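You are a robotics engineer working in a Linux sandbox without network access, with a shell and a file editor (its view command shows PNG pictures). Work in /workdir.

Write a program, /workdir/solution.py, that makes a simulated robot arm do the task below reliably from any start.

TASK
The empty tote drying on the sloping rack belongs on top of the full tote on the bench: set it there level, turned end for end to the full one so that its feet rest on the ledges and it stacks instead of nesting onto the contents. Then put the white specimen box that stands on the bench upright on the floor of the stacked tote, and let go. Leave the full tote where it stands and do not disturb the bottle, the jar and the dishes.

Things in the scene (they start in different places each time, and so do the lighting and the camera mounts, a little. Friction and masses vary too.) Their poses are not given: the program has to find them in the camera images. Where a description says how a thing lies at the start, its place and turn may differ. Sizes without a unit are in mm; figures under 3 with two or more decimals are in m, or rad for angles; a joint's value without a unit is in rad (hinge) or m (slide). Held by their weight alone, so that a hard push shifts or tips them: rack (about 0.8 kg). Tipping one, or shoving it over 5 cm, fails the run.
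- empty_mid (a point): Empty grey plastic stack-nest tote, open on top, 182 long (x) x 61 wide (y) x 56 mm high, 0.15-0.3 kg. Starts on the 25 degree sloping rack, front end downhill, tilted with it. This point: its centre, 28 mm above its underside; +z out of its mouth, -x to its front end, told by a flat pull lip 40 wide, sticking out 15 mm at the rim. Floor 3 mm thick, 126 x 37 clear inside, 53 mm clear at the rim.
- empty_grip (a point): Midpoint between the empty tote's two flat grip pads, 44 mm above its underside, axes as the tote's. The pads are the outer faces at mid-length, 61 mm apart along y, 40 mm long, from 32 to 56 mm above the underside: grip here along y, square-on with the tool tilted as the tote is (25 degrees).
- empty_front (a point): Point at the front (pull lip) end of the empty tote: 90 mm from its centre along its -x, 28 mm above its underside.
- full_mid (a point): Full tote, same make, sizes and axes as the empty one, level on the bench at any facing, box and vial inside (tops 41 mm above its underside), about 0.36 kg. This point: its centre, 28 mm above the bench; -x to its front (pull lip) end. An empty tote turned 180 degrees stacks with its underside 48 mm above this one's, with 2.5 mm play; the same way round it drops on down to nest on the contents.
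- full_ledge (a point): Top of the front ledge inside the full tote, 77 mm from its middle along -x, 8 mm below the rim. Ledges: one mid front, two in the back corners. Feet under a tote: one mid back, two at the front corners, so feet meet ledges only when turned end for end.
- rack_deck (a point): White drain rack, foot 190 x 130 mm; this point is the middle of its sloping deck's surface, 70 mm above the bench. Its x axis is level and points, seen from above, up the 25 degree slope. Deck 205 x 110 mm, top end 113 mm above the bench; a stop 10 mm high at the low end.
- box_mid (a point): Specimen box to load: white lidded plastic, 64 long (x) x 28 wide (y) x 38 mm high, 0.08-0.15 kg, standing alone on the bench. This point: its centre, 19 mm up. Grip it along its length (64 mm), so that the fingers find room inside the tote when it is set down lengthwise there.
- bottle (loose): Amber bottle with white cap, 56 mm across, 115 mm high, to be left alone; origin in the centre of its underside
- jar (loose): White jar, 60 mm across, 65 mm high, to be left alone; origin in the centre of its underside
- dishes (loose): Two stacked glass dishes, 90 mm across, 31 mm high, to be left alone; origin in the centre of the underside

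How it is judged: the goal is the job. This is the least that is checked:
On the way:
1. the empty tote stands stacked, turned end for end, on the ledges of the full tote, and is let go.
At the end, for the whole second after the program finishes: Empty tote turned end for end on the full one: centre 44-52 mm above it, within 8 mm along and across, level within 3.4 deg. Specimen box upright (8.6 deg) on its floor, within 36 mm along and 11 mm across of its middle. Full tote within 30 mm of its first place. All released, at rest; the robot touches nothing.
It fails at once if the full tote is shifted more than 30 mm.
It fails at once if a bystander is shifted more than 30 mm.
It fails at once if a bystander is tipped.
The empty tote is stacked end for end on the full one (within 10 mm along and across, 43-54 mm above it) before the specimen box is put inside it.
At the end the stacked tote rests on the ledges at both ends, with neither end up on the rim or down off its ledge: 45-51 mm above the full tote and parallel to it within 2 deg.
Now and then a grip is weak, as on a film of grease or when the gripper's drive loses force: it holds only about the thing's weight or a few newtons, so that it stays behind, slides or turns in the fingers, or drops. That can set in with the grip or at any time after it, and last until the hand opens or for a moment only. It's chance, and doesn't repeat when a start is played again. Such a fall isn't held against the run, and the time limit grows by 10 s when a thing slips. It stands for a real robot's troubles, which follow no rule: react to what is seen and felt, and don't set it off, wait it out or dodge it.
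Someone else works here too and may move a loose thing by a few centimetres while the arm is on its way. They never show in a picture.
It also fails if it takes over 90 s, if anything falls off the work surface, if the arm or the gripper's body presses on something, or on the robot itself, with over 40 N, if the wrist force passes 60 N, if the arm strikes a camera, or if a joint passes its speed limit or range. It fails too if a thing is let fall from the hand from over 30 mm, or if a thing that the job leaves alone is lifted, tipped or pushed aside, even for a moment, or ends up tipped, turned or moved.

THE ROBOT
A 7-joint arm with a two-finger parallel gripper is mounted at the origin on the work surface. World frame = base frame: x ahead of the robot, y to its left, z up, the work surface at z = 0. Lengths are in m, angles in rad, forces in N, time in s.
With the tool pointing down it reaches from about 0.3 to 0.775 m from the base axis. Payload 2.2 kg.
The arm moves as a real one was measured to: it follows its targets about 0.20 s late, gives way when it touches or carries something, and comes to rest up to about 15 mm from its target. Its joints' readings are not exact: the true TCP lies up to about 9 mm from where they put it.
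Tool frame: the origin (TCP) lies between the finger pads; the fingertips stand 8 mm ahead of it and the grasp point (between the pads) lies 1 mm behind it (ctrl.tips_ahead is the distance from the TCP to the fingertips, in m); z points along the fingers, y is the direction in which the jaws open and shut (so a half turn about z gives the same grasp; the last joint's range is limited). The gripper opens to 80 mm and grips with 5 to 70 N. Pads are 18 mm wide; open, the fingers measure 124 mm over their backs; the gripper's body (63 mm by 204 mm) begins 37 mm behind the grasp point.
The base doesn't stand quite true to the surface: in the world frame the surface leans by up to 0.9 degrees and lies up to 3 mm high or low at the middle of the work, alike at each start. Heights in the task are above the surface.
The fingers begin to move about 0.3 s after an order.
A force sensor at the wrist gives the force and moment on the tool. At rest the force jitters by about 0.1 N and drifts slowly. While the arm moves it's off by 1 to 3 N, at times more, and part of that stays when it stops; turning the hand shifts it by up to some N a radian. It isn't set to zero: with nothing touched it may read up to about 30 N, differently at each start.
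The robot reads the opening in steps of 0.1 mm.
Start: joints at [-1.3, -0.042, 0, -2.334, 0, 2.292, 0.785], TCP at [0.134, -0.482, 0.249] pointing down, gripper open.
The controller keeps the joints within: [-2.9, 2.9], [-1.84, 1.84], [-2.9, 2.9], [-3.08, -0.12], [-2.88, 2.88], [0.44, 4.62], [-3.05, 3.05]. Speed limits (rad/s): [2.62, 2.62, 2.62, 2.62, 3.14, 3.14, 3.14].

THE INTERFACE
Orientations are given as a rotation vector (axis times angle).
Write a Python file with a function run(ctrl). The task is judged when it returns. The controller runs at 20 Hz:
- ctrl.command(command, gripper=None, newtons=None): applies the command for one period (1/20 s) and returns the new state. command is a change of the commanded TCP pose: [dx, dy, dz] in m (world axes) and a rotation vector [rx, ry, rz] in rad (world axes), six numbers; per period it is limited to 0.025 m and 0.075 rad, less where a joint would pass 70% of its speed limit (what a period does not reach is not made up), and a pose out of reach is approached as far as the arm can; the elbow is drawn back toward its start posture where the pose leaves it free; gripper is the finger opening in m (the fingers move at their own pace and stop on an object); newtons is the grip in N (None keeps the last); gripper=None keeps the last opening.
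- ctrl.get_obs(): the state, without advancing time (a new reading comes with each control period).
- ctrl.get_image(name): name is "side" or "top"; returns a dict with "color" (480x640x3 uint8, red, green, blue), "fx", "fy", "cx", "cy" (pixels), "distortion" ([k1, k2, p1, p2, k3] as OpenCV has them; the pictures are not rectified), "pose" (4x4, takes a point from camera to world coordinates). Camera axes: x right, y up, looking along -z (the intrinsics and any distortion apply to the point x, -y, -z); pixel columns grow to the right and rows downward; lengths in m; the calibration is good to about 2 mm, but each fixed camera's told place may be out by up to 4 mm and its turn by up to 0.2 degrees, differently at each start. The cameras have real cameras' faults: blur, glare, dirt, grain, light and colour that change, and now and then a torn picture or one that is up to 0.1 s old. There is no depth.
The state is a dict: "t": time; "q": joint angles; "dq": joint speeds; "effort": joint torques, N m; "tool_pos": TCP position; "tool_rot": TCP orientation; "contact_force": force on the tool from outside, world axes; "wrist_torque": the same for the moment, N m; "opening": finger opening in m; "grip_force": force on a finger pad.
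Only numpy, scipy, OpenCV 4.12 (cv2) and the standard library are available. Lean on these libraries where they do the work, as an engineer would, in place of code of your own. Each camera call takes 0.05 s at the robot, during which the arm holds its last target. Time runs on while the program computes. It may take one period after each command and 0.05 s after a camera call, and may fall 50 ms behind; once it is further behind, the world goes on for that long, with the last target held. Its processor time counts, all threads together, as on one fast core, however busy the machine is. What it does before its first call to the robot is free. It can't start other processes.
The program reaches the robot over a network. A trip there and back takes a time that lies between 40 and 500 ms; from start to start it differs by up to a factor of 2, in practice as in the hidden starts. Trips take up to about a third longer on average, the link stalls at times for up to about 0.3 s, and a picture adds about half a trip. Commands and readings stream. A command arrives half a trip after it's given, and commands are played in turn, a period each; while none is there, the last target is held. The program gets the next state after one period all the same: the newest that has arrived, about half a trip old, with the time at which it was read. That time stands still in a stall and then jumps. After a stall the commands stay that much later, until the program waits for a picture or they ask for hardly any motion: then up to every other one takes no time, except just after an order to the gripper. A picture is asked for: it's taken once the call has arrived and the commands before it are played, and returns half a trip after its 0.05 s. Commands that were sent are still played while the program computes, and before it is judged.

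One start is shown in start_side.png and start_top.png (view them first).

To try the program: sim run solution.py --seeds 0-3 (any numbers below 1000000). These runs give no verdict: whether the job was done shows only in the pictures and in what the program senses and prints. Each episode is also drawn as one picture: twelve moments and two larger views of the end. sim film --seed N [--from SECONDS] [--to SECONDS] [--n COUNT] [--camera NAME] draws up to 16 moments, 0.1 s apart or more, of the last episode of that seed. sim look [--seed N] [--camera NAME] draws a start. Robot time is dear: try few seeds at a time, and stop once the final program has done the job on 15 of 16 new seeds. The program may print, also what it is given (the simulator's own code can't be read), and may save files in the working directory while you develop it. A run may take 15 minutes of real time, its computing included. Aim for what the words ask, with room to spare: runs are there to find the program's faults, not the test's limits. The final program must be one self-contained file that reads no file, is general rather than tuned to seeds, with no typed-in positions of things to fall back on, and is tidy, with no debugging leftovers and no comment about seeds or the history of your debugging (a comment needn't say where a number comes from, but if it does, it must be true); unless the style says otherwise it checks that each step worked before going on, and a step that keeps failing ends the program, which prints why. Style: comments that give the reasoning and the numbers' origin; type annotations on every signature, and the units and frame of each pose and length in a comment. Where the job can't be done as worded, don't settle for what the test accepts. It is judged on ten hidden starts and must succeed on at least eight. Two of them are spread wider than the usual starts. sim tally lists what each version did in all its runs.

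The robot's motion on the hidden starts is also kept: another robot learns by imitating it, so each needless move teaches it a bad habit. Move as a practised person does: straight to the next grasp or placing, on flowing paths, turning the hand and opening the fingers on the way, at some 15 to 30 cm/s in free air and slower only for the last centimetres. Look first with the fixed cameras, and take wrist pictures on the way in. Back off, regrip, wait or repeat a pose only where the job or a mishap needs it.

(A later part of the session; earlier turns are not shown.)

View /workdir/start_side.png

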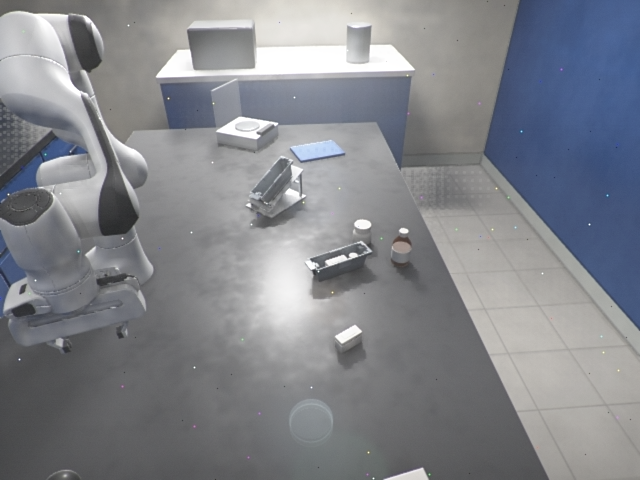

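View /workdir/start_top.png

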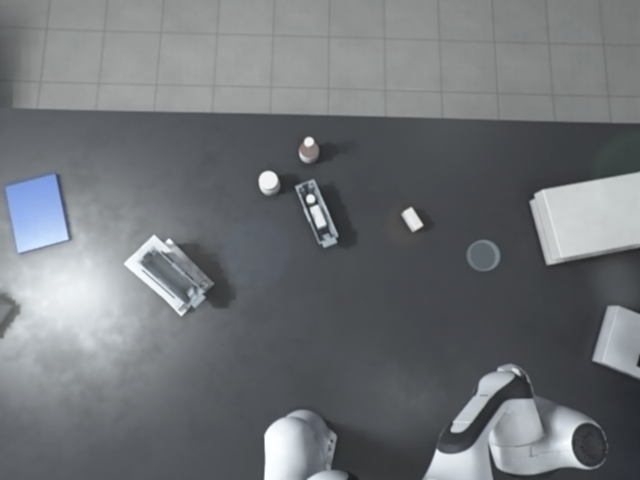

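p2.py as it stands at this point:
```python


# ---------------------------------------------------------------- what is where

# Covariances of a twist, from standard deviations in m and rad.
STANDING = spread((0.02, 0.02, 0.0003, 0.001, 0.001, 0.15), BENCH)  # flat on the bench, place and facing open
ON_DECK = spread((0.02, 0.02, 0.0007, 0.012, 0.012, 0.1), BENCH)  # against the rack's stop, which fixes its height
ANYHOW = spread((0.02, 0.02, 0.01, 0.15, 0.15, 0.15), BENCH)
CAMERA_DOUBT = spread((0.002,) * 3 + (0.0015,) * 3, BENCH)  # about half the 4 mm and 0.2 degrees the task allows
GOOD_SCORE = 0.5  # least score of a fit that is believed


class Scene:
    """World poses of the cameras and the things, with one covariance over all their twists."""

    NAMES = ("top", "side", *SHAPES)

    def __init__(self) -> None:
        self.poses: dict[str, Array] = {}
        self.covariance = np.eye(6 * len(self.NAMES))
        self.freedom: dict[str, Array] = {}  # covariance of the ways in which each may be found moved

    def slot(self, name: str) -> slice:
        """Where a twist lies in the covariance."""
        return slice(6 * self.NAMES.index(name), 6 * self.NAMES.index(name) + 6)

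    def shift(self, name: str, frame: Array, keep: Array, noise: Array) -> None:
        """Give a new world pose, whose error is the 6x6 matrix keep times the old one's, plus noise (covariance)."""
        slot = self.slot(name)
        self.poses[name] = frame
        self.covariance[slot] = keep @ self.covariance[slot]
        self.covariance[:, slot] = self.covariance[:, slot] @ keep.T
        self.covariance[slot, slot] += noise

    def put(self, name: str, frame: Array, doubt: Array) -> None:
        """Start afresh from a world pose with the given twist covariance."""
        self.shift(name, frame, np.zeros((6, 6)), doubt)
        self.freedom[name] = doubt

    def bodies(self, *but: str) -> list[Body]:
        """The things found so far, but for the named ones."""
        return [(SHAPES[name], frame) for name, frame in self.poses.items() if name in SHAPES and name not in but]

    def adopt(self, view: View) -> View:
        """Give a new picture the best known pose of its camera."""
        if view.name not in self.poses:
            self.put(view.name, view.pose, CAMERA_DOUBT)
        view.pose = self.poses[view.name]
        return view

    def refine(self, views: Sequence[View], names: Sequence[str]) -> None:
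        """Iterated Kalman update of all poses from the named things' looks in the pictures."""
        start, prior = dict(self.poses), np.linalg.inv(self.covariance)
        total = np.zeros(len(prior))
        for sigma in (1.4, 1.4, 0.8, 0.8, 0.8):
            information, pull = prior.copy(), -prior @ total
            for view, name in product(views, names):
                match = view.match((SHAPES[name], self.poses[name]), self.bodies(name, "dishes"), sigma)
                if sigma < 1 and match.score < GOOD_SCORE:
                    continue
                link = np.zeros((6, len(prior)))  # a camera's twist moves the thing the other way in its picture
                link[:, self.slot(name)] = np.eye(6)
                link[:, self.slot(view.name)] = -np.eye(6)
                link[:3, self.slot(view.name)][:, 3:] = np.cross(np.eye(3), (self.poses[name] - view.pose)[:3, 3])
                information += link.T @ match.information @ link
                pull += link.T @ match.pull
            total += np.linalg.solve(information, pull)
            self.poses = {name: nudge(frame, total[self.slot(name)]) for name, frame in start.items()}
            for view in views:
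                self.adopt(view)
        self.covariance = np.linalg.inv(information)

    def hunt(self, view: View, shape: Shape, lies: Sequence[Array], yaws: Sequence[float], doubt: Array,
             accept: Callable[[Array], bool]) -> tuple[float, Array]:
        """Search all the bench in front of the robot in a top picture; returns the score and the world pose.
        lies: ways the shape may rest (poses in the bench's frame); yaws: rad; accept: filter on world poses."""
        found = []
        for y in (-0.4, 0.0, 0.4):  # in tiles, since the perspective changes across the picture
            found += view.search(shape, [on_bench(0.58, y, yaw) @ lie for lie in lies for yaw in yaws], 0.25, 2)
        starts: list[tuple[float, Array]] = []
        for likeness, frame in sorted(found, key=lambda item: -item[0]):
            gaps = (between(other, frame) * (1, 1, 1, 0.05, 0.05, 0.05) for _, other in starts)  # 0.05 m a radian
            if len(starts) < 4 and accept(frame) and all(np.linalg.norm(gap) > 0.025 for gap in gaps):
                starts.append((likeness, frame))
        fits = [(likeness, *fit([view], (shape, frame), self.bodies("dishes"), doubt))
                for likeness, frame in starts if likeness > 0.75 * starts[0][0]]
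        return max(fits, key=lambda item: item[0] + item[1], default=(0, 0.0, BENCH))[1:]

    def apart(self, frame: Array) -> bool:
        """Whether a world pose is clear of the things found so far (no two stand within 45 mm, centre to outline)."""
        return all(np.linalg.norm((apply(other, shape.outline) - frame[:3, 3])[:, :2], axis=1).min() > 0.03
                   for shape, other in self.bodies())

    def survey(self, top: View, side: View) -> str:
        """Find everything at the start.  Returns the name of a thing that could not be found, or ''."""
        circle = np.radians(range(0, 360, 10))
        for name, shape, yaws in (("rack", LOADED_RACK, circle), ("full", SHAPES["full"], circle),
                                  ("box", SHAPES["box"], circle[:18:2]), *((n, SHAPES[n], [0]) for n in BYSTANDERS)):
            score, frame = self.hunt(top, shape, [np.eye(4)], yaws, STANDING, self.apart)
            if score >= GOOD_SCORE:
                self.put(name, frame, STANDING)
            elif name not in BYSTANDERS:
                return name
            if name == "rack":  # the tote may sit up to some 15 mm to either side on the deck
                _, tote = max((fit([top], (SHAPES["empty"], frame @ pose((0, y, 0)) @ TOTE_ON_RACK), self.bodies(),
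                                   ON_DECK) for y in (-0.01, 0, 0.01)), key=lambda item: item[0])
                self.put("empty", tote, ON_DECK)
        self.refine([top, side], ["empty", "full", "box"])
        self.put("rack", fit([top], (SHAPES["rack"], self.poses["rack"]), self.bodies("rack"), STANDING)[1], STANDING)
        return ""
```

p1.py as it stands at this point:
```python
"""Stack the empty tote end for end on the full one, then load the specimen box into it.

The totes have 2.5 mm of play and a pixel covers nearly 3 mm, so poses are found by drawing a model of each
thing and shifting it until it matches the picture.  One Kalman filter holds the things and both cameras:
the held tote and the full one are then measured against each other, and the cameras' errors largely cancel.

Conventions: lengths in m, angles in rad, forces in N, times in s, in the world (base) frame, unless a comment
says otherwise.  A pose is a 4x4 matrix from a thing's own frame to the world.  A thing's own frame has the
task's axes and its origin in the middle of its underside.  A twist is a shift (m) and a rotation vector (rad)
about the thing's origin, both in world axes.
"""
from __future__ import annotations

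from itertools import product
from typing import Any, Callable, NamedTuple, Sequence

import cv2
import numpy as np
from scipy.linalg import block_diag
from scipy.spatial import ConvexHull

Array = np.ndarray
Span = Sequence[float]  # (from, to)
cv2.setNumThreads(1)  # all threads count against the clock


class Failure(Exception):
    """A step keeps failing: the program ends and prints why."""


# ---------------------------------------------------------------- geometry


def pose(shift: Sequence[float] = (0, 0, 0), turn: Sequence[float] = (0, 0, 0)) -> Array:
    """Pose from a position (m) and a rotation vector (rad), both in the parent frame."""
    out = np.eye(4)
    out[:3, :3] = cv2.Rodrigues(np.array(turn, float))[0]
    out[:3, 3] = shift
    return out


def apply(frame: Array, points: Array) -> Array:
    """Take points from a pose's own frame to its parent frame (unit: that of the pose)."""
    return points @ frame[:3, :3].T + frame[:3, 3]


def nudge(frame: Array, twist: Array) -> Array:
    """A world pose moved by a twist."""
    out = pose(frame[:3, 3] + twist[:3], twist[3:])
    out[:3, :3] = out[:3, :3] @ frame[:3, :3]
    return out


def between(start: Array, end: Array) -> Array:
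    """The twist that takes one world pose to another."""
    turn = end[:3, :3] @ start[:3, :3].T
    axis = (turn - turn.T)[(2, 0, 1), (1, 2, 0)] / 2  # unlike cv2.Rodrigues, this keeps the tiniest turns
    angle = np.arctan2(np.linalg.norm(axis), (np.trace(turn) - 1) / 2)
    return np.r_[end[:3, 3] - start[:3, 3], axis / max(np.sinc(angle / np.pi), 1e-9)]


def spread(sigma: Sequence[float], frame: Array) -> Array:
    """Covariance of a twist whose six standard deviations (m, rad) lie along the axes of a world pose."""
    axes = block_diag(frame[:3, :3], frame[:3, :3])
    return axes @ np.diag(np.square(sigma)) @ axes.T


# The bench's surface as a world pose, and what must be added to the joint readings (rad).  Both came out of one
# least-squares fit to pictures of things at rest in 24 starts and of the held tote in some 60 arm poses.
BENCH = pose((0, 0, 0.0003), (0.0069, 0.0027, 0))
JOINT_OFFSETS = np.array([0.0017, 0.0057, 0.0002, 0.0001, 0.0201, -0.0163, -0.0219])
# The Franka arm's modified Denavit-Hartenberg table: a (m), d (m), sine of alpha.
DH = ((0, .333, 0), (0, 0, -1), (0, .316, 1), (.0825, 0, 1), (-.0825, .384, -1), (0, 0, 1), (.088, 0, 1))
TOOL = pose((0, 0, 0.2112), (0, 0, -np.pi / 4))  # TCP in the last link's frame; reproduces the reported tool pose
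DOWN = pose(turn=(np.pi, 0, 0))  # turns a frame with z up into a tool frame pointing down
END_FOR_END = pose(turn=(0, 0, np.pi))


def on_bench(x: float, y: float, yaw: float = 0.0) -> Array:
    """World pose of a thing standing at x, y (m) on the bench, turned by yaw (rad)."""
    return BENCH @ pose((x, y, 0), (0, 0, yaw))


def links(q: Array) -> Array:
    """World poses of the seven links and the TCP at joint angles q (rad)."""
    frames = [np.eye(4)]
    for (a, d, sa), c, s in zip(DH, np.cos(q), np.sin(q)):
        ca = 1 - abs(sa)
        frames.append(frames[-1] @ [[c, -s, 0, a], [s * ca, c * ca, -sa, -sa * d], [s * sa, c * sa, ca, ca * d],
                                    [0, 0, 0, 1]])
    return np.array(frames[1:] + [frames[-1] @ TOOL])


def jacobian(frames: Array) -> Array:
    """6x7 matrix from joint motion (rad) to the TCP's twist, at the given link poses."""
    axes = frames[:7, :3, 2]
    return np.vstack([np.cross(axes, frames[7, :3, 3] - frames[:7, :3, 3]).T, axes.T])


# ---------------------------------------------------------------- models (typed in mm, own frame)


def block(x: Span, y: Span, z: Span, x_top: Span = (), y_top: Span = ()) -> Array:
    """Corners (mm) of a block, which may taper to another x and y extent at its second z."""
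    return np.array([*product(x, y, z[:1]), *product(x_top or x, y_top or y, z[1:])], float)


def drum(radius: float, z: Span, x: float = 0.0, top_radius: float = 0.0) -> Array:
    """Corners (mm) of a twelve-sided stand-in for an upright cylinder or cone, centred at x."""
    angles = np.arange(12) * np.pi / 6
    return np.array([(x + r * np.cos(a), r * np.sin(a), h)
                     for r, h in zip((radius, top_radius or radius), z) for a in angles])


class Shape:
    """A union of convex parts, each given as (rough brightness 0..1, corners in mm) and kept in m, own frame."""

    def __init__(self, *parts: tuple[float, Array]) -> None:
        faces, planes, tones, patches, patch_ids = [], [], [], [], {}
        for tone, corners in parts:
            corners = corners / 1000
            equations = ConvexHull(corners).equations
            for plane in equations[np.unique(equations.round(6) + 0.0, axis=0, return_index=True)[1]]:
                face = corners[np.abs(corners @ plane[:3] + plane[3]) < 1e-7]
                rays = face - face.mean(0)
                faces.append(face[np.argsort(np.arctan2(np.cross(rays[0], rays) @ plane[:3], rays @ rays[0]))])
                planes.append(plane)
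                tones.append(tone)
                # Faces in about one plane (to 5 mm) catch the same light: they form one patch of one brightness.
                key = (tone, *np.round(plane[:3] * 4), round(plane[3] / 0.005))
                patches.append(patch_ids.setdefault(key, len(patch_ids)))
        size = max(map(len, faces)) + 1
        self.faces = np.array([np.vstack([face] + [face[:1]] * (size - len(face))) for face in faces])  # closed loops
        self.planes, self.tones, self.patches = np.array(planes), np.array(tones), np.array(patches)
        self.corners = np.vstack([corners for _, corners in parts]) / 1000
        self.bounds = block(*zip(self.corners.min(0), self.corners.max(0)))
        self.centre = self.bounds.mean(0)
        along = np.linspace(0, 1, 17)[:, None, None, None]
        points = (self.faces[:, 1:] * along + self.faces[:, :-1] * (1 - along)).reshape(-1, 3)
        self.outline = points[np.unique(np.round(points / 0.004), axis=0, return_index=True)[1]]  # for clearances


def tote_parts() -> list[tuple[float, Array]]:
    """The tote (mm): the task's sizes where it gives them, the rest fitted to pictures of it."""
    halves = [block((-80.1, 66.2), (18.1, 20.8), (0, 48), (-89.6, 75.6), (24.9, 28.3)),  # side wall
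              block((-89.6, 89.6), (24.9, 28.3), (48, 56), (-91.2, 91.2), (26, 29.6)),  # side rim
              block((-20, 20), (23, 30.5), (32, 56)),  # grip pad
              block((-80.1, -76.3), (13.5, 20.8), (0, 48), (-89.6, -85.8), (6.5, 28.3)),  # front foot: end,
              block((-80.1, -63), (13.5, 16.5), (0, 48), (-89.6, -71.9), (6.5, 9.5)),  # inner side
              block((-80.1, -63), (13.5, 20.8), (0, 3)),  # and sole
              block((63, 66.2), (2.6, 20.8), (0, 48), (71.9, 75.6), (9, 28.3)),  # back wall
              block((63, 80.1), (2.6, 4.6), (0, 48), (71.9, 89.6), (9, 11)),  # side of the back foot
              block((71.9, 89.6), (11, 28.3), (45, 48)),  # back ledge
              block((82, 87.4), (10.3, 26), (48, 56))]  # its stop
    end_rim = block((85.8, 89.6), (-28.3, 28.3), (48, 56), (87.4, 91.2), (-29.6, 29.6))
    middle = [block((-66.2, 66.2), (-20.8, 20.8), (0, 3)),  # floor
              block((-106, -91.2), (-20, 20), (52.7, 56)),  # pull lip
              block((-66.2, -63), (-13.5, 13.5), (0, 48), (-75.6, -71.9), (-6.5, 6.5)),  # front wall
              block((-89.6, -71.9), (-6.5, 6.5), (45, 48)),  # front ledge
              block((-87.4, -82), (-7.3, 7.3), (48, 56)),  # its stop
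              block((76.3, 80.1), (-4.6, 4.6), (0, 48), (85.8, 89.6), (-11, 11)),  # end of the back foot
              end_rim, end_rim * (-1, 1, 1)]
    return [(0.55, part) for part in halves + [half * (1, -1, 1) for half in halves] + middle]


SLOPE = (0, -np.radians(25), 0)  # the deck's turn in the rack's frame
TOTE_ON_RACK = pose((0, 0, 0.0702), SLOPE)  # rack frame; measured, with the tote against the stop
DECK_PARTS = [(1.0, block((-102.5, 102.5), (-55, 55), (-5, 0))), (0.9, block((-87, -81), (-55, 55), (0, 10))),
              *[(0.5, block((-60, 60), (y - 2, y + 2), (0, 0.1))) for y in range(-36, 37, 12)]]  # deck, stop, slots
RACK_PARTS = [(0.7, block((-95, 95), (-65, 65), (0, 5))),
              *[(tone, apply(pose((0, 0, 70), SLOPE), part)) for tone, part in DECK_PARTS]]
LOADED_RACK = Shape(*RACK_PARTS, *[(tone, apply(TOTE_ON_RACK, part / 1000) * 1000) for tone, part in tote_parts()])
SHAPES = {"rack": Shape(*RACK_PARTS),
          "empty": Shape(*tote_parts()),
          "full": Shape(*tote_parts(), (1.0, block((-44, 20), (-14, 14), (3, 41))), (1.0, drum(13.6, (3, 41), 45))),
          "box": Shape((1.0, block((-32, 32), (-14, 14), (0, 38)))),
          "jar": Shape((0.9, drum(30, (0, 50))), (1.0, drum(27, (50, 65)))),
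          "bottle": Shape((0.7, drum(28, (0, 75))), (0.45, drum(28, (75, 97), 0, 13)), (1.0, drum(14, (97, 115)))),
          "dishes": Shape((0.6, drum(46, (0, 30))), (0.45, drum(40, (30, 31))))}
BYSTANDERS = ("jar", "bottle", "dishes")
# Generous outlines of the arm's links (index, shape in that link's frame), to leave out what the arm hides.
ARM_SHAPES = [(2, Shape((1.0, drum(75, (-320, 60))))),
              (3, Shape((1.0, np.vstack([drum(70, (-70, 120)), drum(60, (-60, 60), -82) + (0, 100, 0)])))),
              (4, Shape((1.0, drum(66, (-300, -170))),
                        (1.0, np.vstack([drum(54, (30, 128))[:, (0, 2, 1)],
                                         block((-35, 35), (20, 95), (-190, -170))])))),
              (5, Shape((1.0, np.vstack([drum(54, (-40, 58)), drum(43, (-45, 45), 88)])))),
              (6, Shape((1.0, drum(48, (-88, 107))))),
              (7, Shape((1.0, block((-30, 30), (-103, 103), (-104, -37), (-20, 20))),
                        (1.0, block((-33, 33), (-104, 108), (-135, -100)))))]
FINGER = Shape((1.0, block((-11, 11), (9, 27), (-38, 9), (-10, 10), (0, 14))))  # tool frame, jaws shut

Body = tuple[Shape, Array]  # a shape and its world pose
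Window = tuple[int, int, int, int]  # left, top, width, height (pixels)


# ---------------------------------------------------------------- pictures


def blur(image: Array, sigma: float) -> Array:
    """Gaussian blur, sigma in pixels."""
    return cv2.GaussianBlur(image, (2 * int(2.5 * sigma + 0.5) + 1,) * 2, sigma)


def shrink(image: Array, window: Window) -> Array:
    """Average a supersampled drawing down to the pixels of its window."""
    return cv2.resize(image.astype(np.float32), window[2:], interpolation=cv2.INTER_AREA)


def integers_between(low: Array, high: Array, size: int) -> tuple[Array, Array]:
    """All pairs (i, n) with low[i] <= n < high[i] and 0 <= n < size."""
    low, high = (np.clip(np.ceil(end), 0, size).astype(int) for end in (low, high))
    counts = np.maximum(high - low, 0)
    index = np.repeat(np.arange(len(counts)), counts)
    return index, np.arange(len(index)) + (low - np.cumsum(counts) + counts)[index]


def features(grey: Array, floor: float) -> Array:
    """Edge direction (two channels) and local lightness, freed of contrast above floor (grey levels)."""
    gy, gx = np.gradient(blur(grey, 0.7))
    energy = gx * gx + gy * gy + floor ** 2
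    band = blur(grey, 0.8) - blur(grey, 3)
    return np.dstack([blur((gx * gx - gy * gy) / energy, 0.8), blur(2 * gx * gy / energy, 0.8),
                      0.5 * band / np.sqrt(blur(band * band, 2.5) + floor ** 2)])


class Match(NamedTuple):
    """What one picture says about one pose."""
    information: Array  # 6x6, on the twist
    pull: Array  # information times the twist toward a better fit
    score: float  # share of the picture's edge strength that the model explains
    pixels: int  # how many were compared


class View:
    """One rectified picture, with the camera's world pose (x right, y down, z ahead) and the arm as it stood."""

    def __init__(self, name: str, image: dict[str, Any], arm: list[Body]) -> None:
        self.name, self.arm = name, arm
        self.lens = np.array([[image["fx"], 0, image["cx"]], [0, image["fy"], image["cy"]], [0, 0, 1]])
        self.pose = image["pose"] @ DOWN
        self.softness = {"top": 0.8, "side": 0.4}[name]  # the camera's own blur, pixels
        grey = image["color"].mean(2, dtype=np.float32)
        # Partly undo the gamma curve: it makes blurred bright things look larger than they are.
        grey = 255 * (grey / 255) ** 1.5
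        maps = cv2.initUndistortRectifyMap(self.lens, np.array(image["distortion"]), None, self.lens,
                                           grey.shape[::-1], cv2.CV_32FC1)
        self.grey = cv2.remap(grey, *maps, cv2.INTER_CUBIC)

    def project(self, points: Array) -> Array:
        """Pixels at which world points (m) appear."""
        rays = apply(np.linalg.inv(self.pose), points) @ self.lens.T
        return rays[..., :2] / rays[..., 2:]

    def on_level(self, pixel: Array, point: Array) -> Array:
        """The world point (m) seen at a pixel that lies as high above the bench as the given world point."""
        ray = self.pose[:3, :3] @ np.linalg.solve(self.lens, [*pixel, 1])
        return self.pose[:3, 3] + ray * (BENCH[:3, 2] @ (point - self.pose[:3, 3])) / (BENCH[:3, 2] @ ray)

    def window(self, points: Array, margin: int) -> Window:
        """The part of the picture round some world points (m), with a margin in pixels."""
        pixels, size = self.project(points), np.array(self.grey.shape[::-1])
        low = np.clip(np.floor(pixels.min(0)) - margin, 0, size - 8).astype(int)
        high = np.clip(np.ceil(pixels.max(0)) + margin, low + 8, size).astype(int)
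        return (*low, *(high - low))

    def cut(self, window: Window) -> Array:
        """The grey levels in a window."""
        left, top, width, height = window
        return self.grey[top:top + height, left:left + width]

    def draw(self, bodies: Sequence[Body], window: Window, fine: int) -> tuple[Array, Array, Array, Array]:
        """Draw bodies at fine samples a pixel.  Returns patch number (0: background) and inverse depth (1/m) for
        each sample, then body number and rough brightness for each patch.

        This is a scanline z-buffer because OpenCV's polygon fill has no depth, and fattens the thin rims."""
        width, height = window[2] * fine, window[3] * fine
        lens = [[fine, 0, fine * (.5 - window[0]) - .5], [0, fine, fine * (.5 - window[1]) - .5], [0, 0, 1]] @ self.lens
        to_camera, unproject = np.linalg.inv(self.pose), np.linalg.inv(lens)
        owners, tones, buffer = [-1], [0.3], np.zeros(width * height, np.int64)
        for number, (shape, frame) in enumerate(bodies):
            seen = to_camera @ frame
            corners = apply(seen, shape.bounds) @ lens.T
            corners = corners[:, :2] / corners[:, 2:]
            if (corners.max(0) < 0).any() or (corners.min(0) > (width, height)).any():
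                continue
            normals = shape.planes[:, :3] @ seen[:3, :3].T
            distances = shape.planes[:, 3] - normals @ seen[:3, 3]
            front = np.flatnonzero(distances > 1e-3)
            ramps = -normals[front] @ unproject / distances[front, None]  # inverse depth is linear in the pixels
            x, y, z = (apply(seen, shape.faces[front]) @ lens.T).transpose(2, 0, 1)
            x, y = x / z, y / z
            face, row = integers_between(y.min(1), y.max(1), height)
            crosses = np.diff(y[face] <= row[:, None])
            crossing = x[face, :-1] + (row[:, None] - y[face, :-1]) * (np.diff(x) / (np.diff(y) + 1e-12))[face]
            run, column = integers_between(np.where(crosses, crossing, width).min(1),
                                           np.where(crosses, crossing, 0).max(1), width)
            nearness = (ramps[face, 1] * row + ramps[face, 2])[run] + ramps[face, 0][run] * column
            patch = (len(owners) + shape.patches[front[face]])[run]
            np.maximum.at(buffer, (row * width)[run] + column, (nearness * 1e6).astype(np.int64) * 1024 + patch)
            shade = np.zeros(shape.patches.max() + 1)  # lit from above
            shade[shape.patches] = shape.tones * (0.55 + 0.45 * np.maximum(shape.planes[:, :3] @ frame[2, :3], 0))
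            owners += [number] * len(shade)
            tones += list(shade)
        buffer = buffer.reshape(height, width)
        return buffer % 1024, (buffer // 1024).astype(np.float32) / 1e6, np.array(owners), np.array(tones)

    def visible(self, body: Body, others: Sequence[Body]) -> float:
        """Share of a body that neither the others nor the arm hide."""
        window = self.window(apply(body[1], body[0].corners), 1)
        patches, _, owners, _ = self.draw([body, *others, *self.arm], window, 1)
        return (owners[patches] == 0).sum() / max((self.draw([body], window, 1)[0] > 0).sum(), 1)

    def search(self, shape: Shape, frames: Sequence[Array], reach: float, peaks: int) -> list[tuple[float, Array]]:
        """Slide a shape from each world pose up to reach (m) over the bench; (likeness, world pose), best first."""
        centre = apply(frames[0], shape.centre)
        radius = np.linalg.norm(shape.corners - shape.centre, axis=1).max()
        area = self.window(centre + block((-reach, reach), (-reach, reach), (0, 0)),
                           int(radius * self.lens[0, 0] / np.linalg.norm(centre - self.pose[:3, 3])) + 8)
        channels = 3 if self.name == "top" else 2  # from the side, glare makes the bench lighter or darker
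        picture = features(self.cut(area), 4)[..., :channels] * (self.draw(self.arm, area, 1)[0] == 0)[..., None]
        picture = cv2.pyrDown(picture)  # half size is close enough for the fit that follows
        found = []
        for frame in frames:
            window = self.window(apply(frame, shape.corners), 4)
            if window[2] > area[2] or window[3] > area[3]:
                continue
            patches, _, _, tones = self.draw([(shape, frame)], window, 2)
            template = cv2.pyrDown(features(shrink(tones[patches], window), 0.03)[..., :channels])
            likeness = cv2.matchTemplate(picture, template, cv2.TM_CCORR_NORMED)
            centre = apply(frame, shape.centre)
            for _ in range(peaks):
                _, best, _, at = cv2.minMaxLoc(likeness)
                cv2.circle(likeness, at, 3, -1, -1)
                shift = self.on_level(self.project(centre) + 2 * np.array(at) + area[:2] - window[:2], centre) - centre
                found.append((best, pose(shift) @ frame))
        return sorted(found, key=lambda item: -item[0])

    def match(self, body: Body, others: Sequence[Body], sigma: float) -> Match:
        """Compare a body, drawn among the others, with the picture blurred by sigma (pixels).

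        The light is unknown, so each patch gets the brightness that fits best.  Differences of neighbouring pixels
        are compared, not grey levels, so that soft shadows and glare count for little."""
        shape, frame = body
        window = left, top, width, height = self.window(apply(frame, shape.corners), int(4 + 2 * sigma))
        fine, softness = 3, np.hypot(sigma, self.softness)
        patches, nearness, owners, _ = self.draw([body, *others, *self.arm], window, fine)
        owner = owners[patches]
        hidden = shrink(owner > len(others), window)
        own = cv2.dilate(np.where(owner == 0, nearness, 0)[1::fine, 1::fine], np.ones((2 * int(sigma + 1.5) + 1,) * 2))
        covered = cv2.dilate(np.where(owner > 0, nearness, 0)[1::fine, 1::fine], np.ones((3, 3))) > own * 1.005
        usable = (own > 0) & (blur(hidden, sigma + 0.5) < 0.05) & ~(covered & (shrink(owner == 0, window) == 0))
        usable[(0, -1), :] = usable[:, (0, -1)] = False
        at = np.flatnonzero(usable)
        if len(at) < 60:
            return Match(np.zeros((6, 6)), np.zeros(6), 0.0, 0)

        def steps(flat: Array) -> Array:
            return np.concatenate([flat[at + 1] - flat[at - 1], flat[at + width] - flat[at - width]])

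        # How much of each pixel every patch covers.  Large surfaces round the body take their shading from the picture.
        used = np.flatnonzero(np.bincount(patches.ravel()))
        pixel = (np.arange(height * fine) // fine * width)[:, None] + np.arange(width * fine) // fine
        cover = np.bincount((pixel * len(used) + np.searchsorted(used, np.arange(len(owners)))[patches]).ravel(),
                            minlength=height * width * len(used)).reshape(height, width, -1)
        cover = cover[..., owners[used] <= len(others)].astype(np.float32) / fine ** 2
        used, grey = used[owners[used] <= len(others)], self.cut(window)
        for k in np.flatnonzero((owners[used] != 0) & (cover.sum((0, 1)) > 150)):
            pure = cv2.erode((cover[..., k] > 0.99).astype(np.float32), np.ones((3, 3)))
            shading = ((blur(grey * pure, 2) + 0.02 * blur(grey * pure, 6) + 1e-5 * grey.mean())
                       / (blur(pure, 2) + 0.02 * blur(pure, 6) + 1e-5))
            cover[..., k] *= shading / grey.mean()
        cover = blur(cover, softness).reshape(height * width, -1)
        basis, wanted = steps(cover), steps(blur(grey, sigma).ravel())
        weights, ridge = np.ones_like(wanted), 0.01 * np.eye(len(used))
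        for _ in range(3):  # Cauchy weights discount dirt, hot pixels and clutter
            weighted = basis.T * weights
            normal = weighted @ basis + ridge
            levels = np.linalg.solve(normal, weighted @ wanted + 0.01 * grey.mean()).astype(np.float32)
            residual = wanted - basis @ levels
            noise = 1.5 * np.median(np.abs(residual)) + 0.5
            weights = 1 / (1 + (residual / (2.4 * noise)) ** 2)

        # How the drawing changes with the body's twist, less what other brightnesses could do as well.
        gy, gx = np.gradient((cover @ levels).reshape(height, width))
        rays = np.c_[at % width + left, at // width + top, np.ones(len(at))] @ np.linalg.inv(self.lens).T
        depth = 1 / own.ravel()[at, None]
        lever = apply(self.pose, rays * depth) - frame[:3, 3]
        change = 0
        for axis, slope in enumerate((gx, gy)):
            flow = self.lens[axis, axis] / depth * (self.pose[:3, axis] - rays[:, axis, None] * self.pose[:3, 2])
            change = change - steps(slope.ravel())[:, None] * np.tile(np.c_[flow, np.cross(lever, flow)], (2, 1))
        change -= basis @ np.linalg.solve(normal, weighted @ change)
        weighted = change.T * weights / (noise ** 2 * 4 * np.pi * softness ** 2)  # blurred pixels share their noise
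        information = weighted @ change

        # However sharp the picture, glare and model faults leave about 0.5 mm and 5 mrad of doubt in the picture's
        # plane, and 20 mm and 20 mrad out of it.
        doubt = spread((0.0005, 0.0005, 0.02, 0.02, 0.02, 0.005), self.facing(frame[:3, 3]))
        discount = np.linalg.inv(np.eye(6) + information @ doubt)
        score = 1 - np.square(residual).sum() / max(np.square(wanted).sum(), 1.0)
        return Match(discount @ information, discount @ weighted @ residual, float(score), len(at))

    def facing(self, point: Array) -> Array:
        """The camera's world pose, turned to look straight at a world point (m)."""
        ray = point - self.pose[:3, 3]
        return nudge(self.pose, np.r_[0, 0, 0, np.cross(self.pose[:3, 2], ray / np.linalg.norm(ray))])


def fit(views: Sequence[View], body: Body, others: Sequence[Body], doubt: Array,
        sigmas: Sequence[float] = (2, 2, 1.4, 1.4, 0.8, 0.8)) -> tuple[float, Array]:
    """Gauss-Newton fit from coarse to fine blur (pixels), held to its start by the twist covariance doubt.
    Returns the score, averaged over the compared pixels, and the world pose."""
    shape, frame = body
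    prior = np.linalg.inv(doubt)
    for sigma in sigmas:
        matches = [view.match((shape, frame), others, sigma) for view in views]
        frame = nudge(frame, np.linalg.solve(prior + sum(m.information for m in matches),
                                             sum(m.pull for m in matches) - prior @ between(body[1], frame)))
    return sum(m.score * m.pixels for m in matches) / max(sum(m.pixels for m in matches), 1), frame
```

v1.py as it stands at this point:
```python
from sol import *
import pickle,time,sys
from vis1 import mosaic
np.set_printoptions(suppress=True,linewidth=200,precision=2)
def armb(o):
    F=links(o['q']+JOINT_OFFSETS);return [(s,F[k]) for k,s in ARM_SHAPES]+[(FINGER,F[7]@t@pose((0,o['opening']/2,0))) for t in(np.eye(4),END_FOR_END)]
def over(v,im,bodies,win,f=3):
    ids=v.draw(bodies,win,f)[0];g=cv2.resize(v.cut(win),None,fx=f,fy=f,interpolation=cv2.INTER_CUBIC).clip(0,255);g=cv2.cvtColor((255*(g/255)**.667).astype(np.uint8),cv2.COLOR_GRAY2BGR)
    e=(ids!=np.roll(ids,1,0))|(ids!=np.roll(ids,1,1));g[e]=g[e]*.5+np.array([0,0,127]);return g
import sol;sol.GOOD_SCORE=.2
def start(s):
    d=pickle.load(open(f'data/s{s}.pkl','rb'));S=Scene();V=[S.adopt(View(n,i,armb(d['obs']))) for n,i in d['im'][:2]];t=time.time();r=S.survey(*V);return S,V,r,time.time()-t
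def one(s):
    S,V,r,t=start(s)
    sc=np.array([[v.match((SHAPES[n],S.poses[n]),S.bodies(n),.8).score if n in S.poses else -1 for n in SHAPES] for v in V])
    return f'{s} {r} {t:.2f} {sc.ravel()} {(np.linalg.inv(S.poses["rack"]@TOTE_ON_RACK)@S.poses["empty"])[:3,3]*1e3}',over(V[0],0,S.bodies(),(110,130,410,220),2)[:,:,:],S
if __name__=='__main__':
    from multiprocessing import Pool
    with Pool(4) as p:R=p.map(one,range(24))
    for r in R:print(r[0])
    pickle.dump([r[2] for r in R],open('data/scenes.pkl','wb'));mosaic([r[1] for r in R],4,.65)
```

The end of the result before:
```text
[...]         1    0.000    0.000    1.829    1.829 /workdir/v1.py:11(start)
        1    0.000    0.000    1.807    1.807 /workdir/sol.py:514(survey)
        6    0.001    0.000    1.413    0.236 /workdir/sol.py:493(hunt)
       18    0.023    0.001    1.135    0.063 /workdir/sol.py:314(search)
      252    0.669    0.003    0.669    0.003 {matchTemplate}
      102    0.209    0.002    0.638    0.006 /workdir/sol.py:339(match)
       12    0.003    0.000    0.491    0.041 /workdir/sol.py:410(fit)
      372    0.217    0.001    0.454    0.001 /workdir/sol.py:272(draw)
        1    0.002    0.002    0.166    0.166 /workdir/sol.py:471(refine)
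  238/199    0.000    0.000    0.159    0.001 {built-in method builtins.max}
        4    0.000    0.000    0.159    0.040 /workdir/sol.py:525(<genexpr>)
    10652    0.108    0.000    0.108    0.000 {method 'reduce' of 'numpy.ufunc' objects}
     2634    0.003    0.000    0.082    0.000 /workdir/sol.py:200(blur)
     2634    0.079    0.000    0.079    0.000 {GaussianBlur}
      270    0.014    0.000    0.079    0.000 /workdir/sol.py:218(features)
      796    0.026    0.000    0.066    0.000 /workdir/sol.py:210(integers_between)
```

```bash
cd /workdir; export OPENBLAS_NUM_THREADS=1; python3 - <<'E'
s=open('p1.py').read()
s=s.replace("""        found = []
        for frame in frames:
            window = self.window(apply(frame, shape.corners), 4)""","""        layers, energy, found = cv2.split(picture), cv2.integral(np.square(picture).sum(2), sdepth=cv2.CV_64F), []
        for frame in frames:
            window = self.window(apply(frame, shape.corners), 4)""")
s=s.replace("""            likeness = cv2.matchTemplate(picture, template, cv2.TM_CCORR_NORMED)
""","""            rows, columns = template.shape[:2]  # normalised correlation; OpenCV is quicker one channel at a time
            under = energy[rows:] - energy[:-rows]
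            likeness = sum(cv2.matchTemplate(*pair, cv2.TM_CCORR) for pair in zip(layers, cv2.split(template)))
            likeness /= np.linalg.norm(template) * np.sqrt(under[:, columns:] - under[:, :-columns] + 1)
""")
open('p1.py','w').write(s)
E
cat p1.py p2.py > sol.py; python3 v1.py | cut -c1-60 | head -8; cat > v3.py <<'E'
from v1 import *
Ss=pickle.load(open('data/scenes.pkl','rb'));J=[];r=np.random.default_rng(0);F={}
for s,S in enumerate(Ss):
    d=pickle.load(open(f'data/s{s}.pkl','rb'));V=[S.adopt(View(n,i,armb(d['obs']))) for n,i in d['im'][:2]]
    for v,(n,i) in zip(V,d['im']):
        c=v.project(apply(S.poses['box'],SHAPES['box'].centre)).astype(int);J.append(i['color'][c[1]-20:c[1]+20,c[0]-20:c[0]+20,::-1])
        for n in('empty','full','box'):
            for k in range(4):
                a=r.uniform(0,6.3);T=pose(np.array([np.cos(a),np.sin(a),0])*r.uniform(.015,.05))@S.poses[n]
                sc,T=fit([v],(SHAPES[n],T),S.bodies(n),S.freedom[n])
                if np.linalg.norm(between(T,S.poses[n])[:3])>.005:F.setdefault((v.name,n),[]).append(sc)
for k in F:print(k,len(F[k]),np.percentile(F[k],[10,50,90,100]))
mosaic(J,8,6)
E
python3 v3.py
```

View /workdir/z.png

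```text
0  0.87 [0.85 0.8  0.91 0.99 0.86 0.71 0.75 0.45 0.84 0.91 0
1  0.93 [0.86 0.76 0.9  0.98 0.81 0.82 0.84 0.79 0.8  0.83 0
2  0.84 [0.8  0.74 0.94 0.98 0.93 0.83 0.86 0.39 0.82 0.89 0
3  0.91 [0.84 0.8  0.93 0.99 0.89 0.77 0.76 0.34 0.73 0.95 0
4  0.83 [0.8  0.87 0.95 0.98 0.9  0.73 0.86 0.28 0.85 0.93 0
5  0.96 [0.75 0.73 0.83 0.98 0.88 0.77 0.86 0.59 0.78 0.91 0
6  0.91 [0.75 0.87 0.88 0.95 0.91 0.89 0.82 0.55 0.84 0.89 0
7  1.01 [0.79 0.76 0.93 0.99 0.93 0.75 0.82 0.5  0.82 0.87 0
('top', 'empty') 95 [0.2  0.36 0.56 0.71]
('top', 'full') 92 [0.19 0.33 0.54 0.69]
('top', 'box') 85 [0.21 0.88 0.94 0.96]
('side', 'empty') 69 [0.13 0.28 0.44 0.69]
('side', 'full') 90 [0.13 0.27 0.42 0.58]
('side', 'box') 89 [0.19 0.51 0.82 0.93]
```

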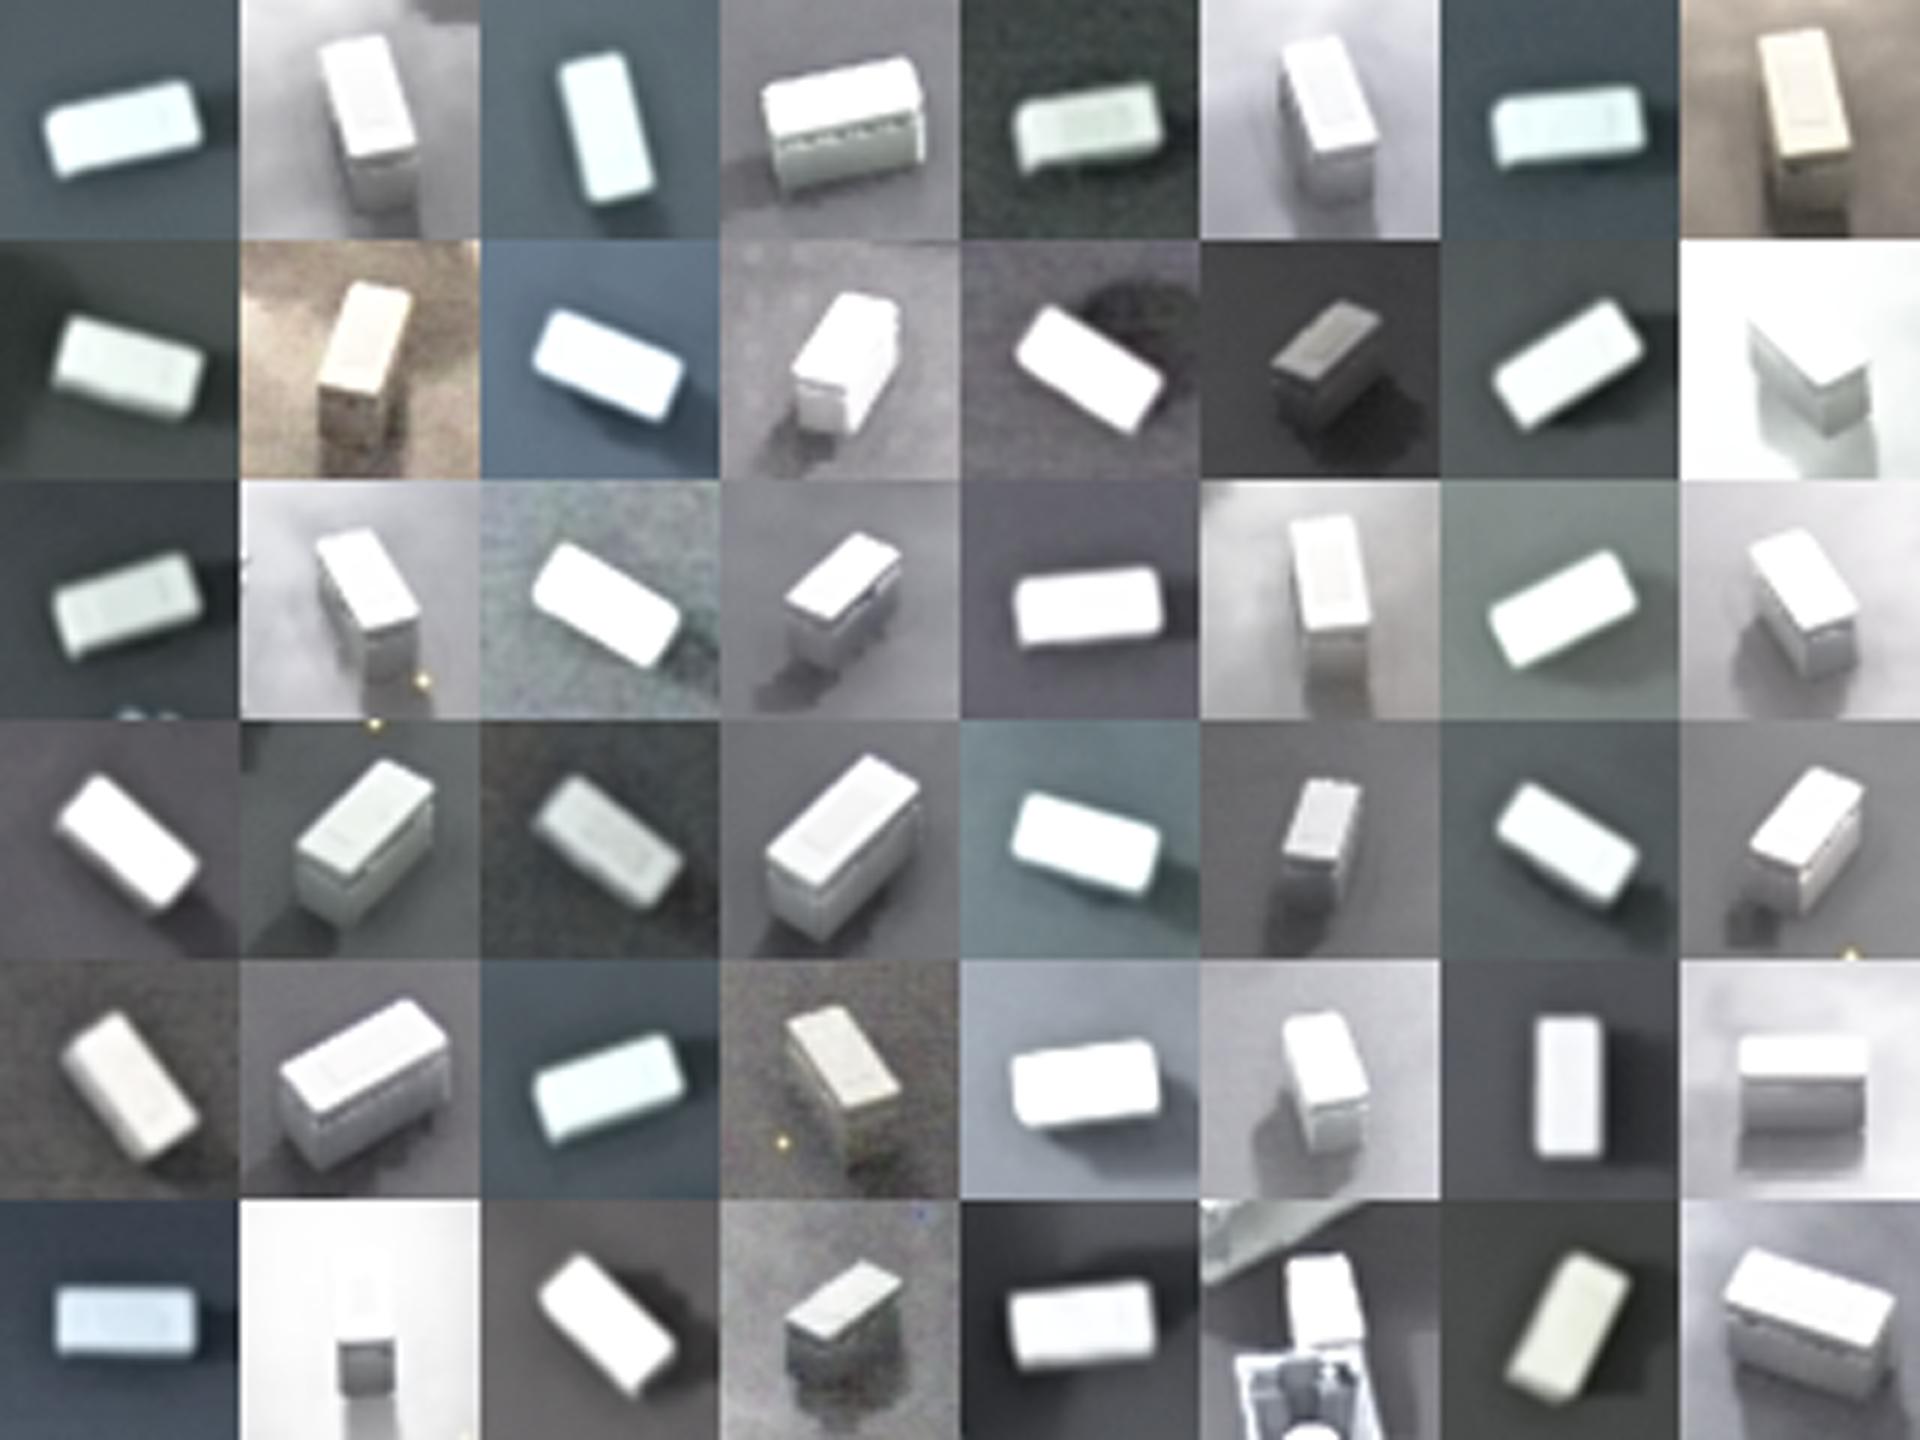

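```bash
cd /workdir; export OPENBLAS_NUM_THREADS=1; python3 - <<'E'
s=open('p1.py').read()
s=s.replace("""        score = 1 - np.square(residual).sum() / max(np.square(wanted).sum(), 1.0)
""","""        smooth = steps(blur(grey, np.hypot(softness, 2)).ravel())  # as much as shading alone would explain
        detail = wanted - smooth * (smooth @ wanted) / (smooth @ smooth + 1)
        score = 1 - residual @ residual / (detail @ detail + 1)
""").replace("share of the picture's edge strength that","share of the picture's fine detail that")
s=s.replace('''"box": Shape((1.0, block((-32, 32), (-14, 14), (0, 38)))),''','''"box": Shape((0.9, block((-31.3, 31.3), (-13.3, 13.3), (0, 32))), (1.0, block((-32, 32), (-14, 14), (32, 38)))),''')
open('p1.py','w').write(s)
E
cat p1.py p2.py > sol.py; sed -i 's/GOOD_SCORE=.2/GOOD_SCORE=-.2/' v1.py; python3 v1.py | cut -c1-100; python3 v3.py
```

```text
('top', 'empty') 95 [-1.49 -0.95 -0.58 -0.18]
('top', 'full') 92 [-1.62 -1.14 -0.41  0.11]
('top', 'box') 84 [-1.95  0.38  0.7   0.8 ]
('side', 'empty') 69 [-0.98 -0.63 -0.33  0.22]
('side', 'full') 90 [-1.72 -1.21 -0.8  -0.38]
('side', 'box') 86 [-1.93 -0.72  0.18  0.79]
multiprocessing.pool.RemoteTraceback: 
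"""
Traceback (most recent call last):
  File "/workdir/v1.py", line 16, in one
    return f'{s} {r} {t:.2f} {sc.ravel()} {(np.linalg.inv(S.poses["rack"]@TOTE_ON_RACK)@S.poses["empty"])[:3,3]*1e3}',over(V[0],0,S.bodies(),(110,130,410,220),2)[:,:,:],S
                                                          ~~~~~~~^^^^^^^^
KeyError: 'rack'
"""

The above exception was the direct cause of the following exception:

Traceback (most recent call last):
  File "/workdir/v1.py", line 19, in <module>
    with Pool(4) as p:R=p.map(one,range(24))
                        ~~~~~^^^^^^^^^^^^^^^
KeyError: 'rack'
```

```bash
cd /workdir; export OPENBLAS_NUM_THREADS=1; python3 - <<'E'
s=open('p1.py').read()
a=s.index("        smooth = steps(");b=s.index("        return Match(discount")
s=s[:a]+"""        # Score on fine detail only, which the shading taken from the picture can't supply.
        seen, drawn = (steps((image - blur(image, 1.5)).ravel()) for image in (blur(grey, sigma), drawing))
        score = max(seen @ drawn, 0) ** 2 / ((seen @ seen + 1) * (drawn @ drawn + 1))
"""+s[b:]
s=s.replace("        gy, gx = np.gradient((cover @ levels).reshape(height, width))\n","        drawing = (cover @ levels).reshape(height, width)\n        gy, gx = np.gradient(drawing)\n")
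open('p1.py','w').write(s)
E
cat p1.py p2.py > sol.py; python3 v1.py | cut -c1-100; python3 v3.py
```

```text
0  1.08 [0.75 0.65 0.83 0.96 0.62 0.38 0.5  0.37 0.8  0.8  0.9  0.28 0.05 0.2 ] [-1.41  2.68  0.77]
1  1.03 [0.74 0.57 0.85 0.91 0.44 0.59 0.68 0.64 0.81 0.72 0.71 0.29 0.24 0.08] [-2.23 -9.06  1.35]
2  1.05 [0.67 0.52 0.9  0.95 0.72 0.56 0.69 0.28 0.7  0.82 0.86 0.38 0.31 0.07] [ 0.11 -0.24 -0.27]
3  1.12 [0.75 0.73 0.87 0.97 0.62 0.48 0.6  0.28 0.62 0.89 0.92 0.51 0.17 0.04] [ 1.07  5.37 -1.21]
4  0.97 [0.73 0.82 0.92 0.97 0.71 0.41 0.76 0.14 0.75 0.85 0.89 0.52 0.23 0.11] [-1.3  12.51  0.56]
5  1.04 [0.6  0.6  0.77 0.92 0.63 0.5  0.73 0.4  0.72 0.85 0.82 0.27 0.22 0.08] [-1.64  6.03  0.72]
6  1.12 [0.5  0.78 0.81 0.66 0.66 0.68 0.6  0.6  0.85 0.84 0.95 0.8  0.61 0.17] [-0.53  7.23 -0.14]
7  1.07 [0.69 0.59 0.86 0.96 0.77 0.46 0.64 0.35 0.74 0.76 0.65 0.38 0.09 0.25] [-0.94  0.67  0.43]
8  1.11 [0.7  0.54 0.91 0.98 0.75 0.52 0.73 0.5  0.72 0.86 0.78 0.43 0.22 0.21] [-0.62  6.9   0.23]
9  1.09 [0.23 0.55 0.75 0.75 0.27 0.21 0.26 0.35 0.7  0.78 0.84 0.18 0.29 0.17] [-1.69  6.77  1.16]
10  1.03 [0.58 0.59 0.87 0.91 0.5  0.36 0.55 0.33 0.76 0.78 0.9  0.48 0.2  0.24] [ 1.5   5.45 -0.48]
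11  1.05 [0.47 0.65 0.85 0.88 0.43 0.52 0.5  0.44 0.74 0.74 0.76 0.24 0.38 0.02] [ -2.52 -11.85   1.
12  1.08 [0.53 0.46 0.88 0.85 0.75 0.48 0.72 0.52 0.82 0.83 0.88 0.34 0.22 0.13] [-2.84  0.6   1.33]
13  1.14 [0.6  0.6  0.91 0.94 0.41 0.25 0.3  0.47 0.77 0.9  0.92 0.16 0.13 0.14] [-2.79  5.8   1.54]
14  1.08 [0.7  0.66 0.9  0.92 0.75 0.67 0.69 0.6  0.77 0.72 0.93 0.58 0.59 0.21] [-4.71 -4.1   2.15]
15  1.02 [0.65 0.59 0.9  0.9  0.8  0.16 0.71 0.44 0.84 0.81 0.85 0.38 0.02 0.3 ] [ -1.02 -12.88   0.
16  0.98 [0.7  0.61 0.93 0.93 0.66 0.77 0.54 0.57 0.64 0.89 0.88 0.65 0.37 0.08] [-3.96 11.85  1.79]
17  1.11 [0.68 0.53 0.82 0.97 0.37 0.49 0.63 0.48 0.78 0.85 0.86 0.44 0.26 0.07] [-1.27  3.44  0.97]
18  0.96 [0.47 0.39 0.72 0.6  0.68 0.43 0.76 0.48 0.79 0.82 0.78 0.12 0.41 0.11] [-1.05  6.34  0.77]
19  1.09 [0.56 0.44 0.93 0.9  0.61 0.32 0.57 0.33 0.72 0.91 0.79 0.25 0.06 0.16] [-3.84  4.77  1.55]
20  0.96 [0.6  0.47 0.82 0.92 0.81 0.66 0.68 0.3  0.78 0.71 0.89 0.55 0.22 0.15] [ -2.11 -11.78   0.
21  1.08 [0.66 0.47 0.91 0.95 0.37 0.22 0.55 0.37 0.77 0.87 0.93 0.13 0.01 0.07] [-1.07  4.72  0.84]
22  1.10 [0.69 0.54 0.82 0.9  0.77 0.61 0.7  0.54 0.83 0.77 0.77 0.59 0.2  0.27] [-4.74 -8.95  2.65]
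23  1.08 [0.76 0.66 0.94 0.93 0.55 0.38 0.72 0.28 0.75 0.9  0.84 0.3  0.1  0.26] [-1.77 -3.4   0.6 ]
('top', 'empty') 95 [0.08 0.2  0.33 0.47]
('top', 'full') 91 [0.07 0.17 0.42 0.56]
('top', 'box') 83 [0.06 0.64 0.85 0.89]
('side', 'empty') 73 [0.03 0.17 0.35 0.52]
('side', 'full') 90 [0.02 0.1  0.24 0.4 ]
('side', 'box') 86 [0.01 0.23 0.57 0.89]
```

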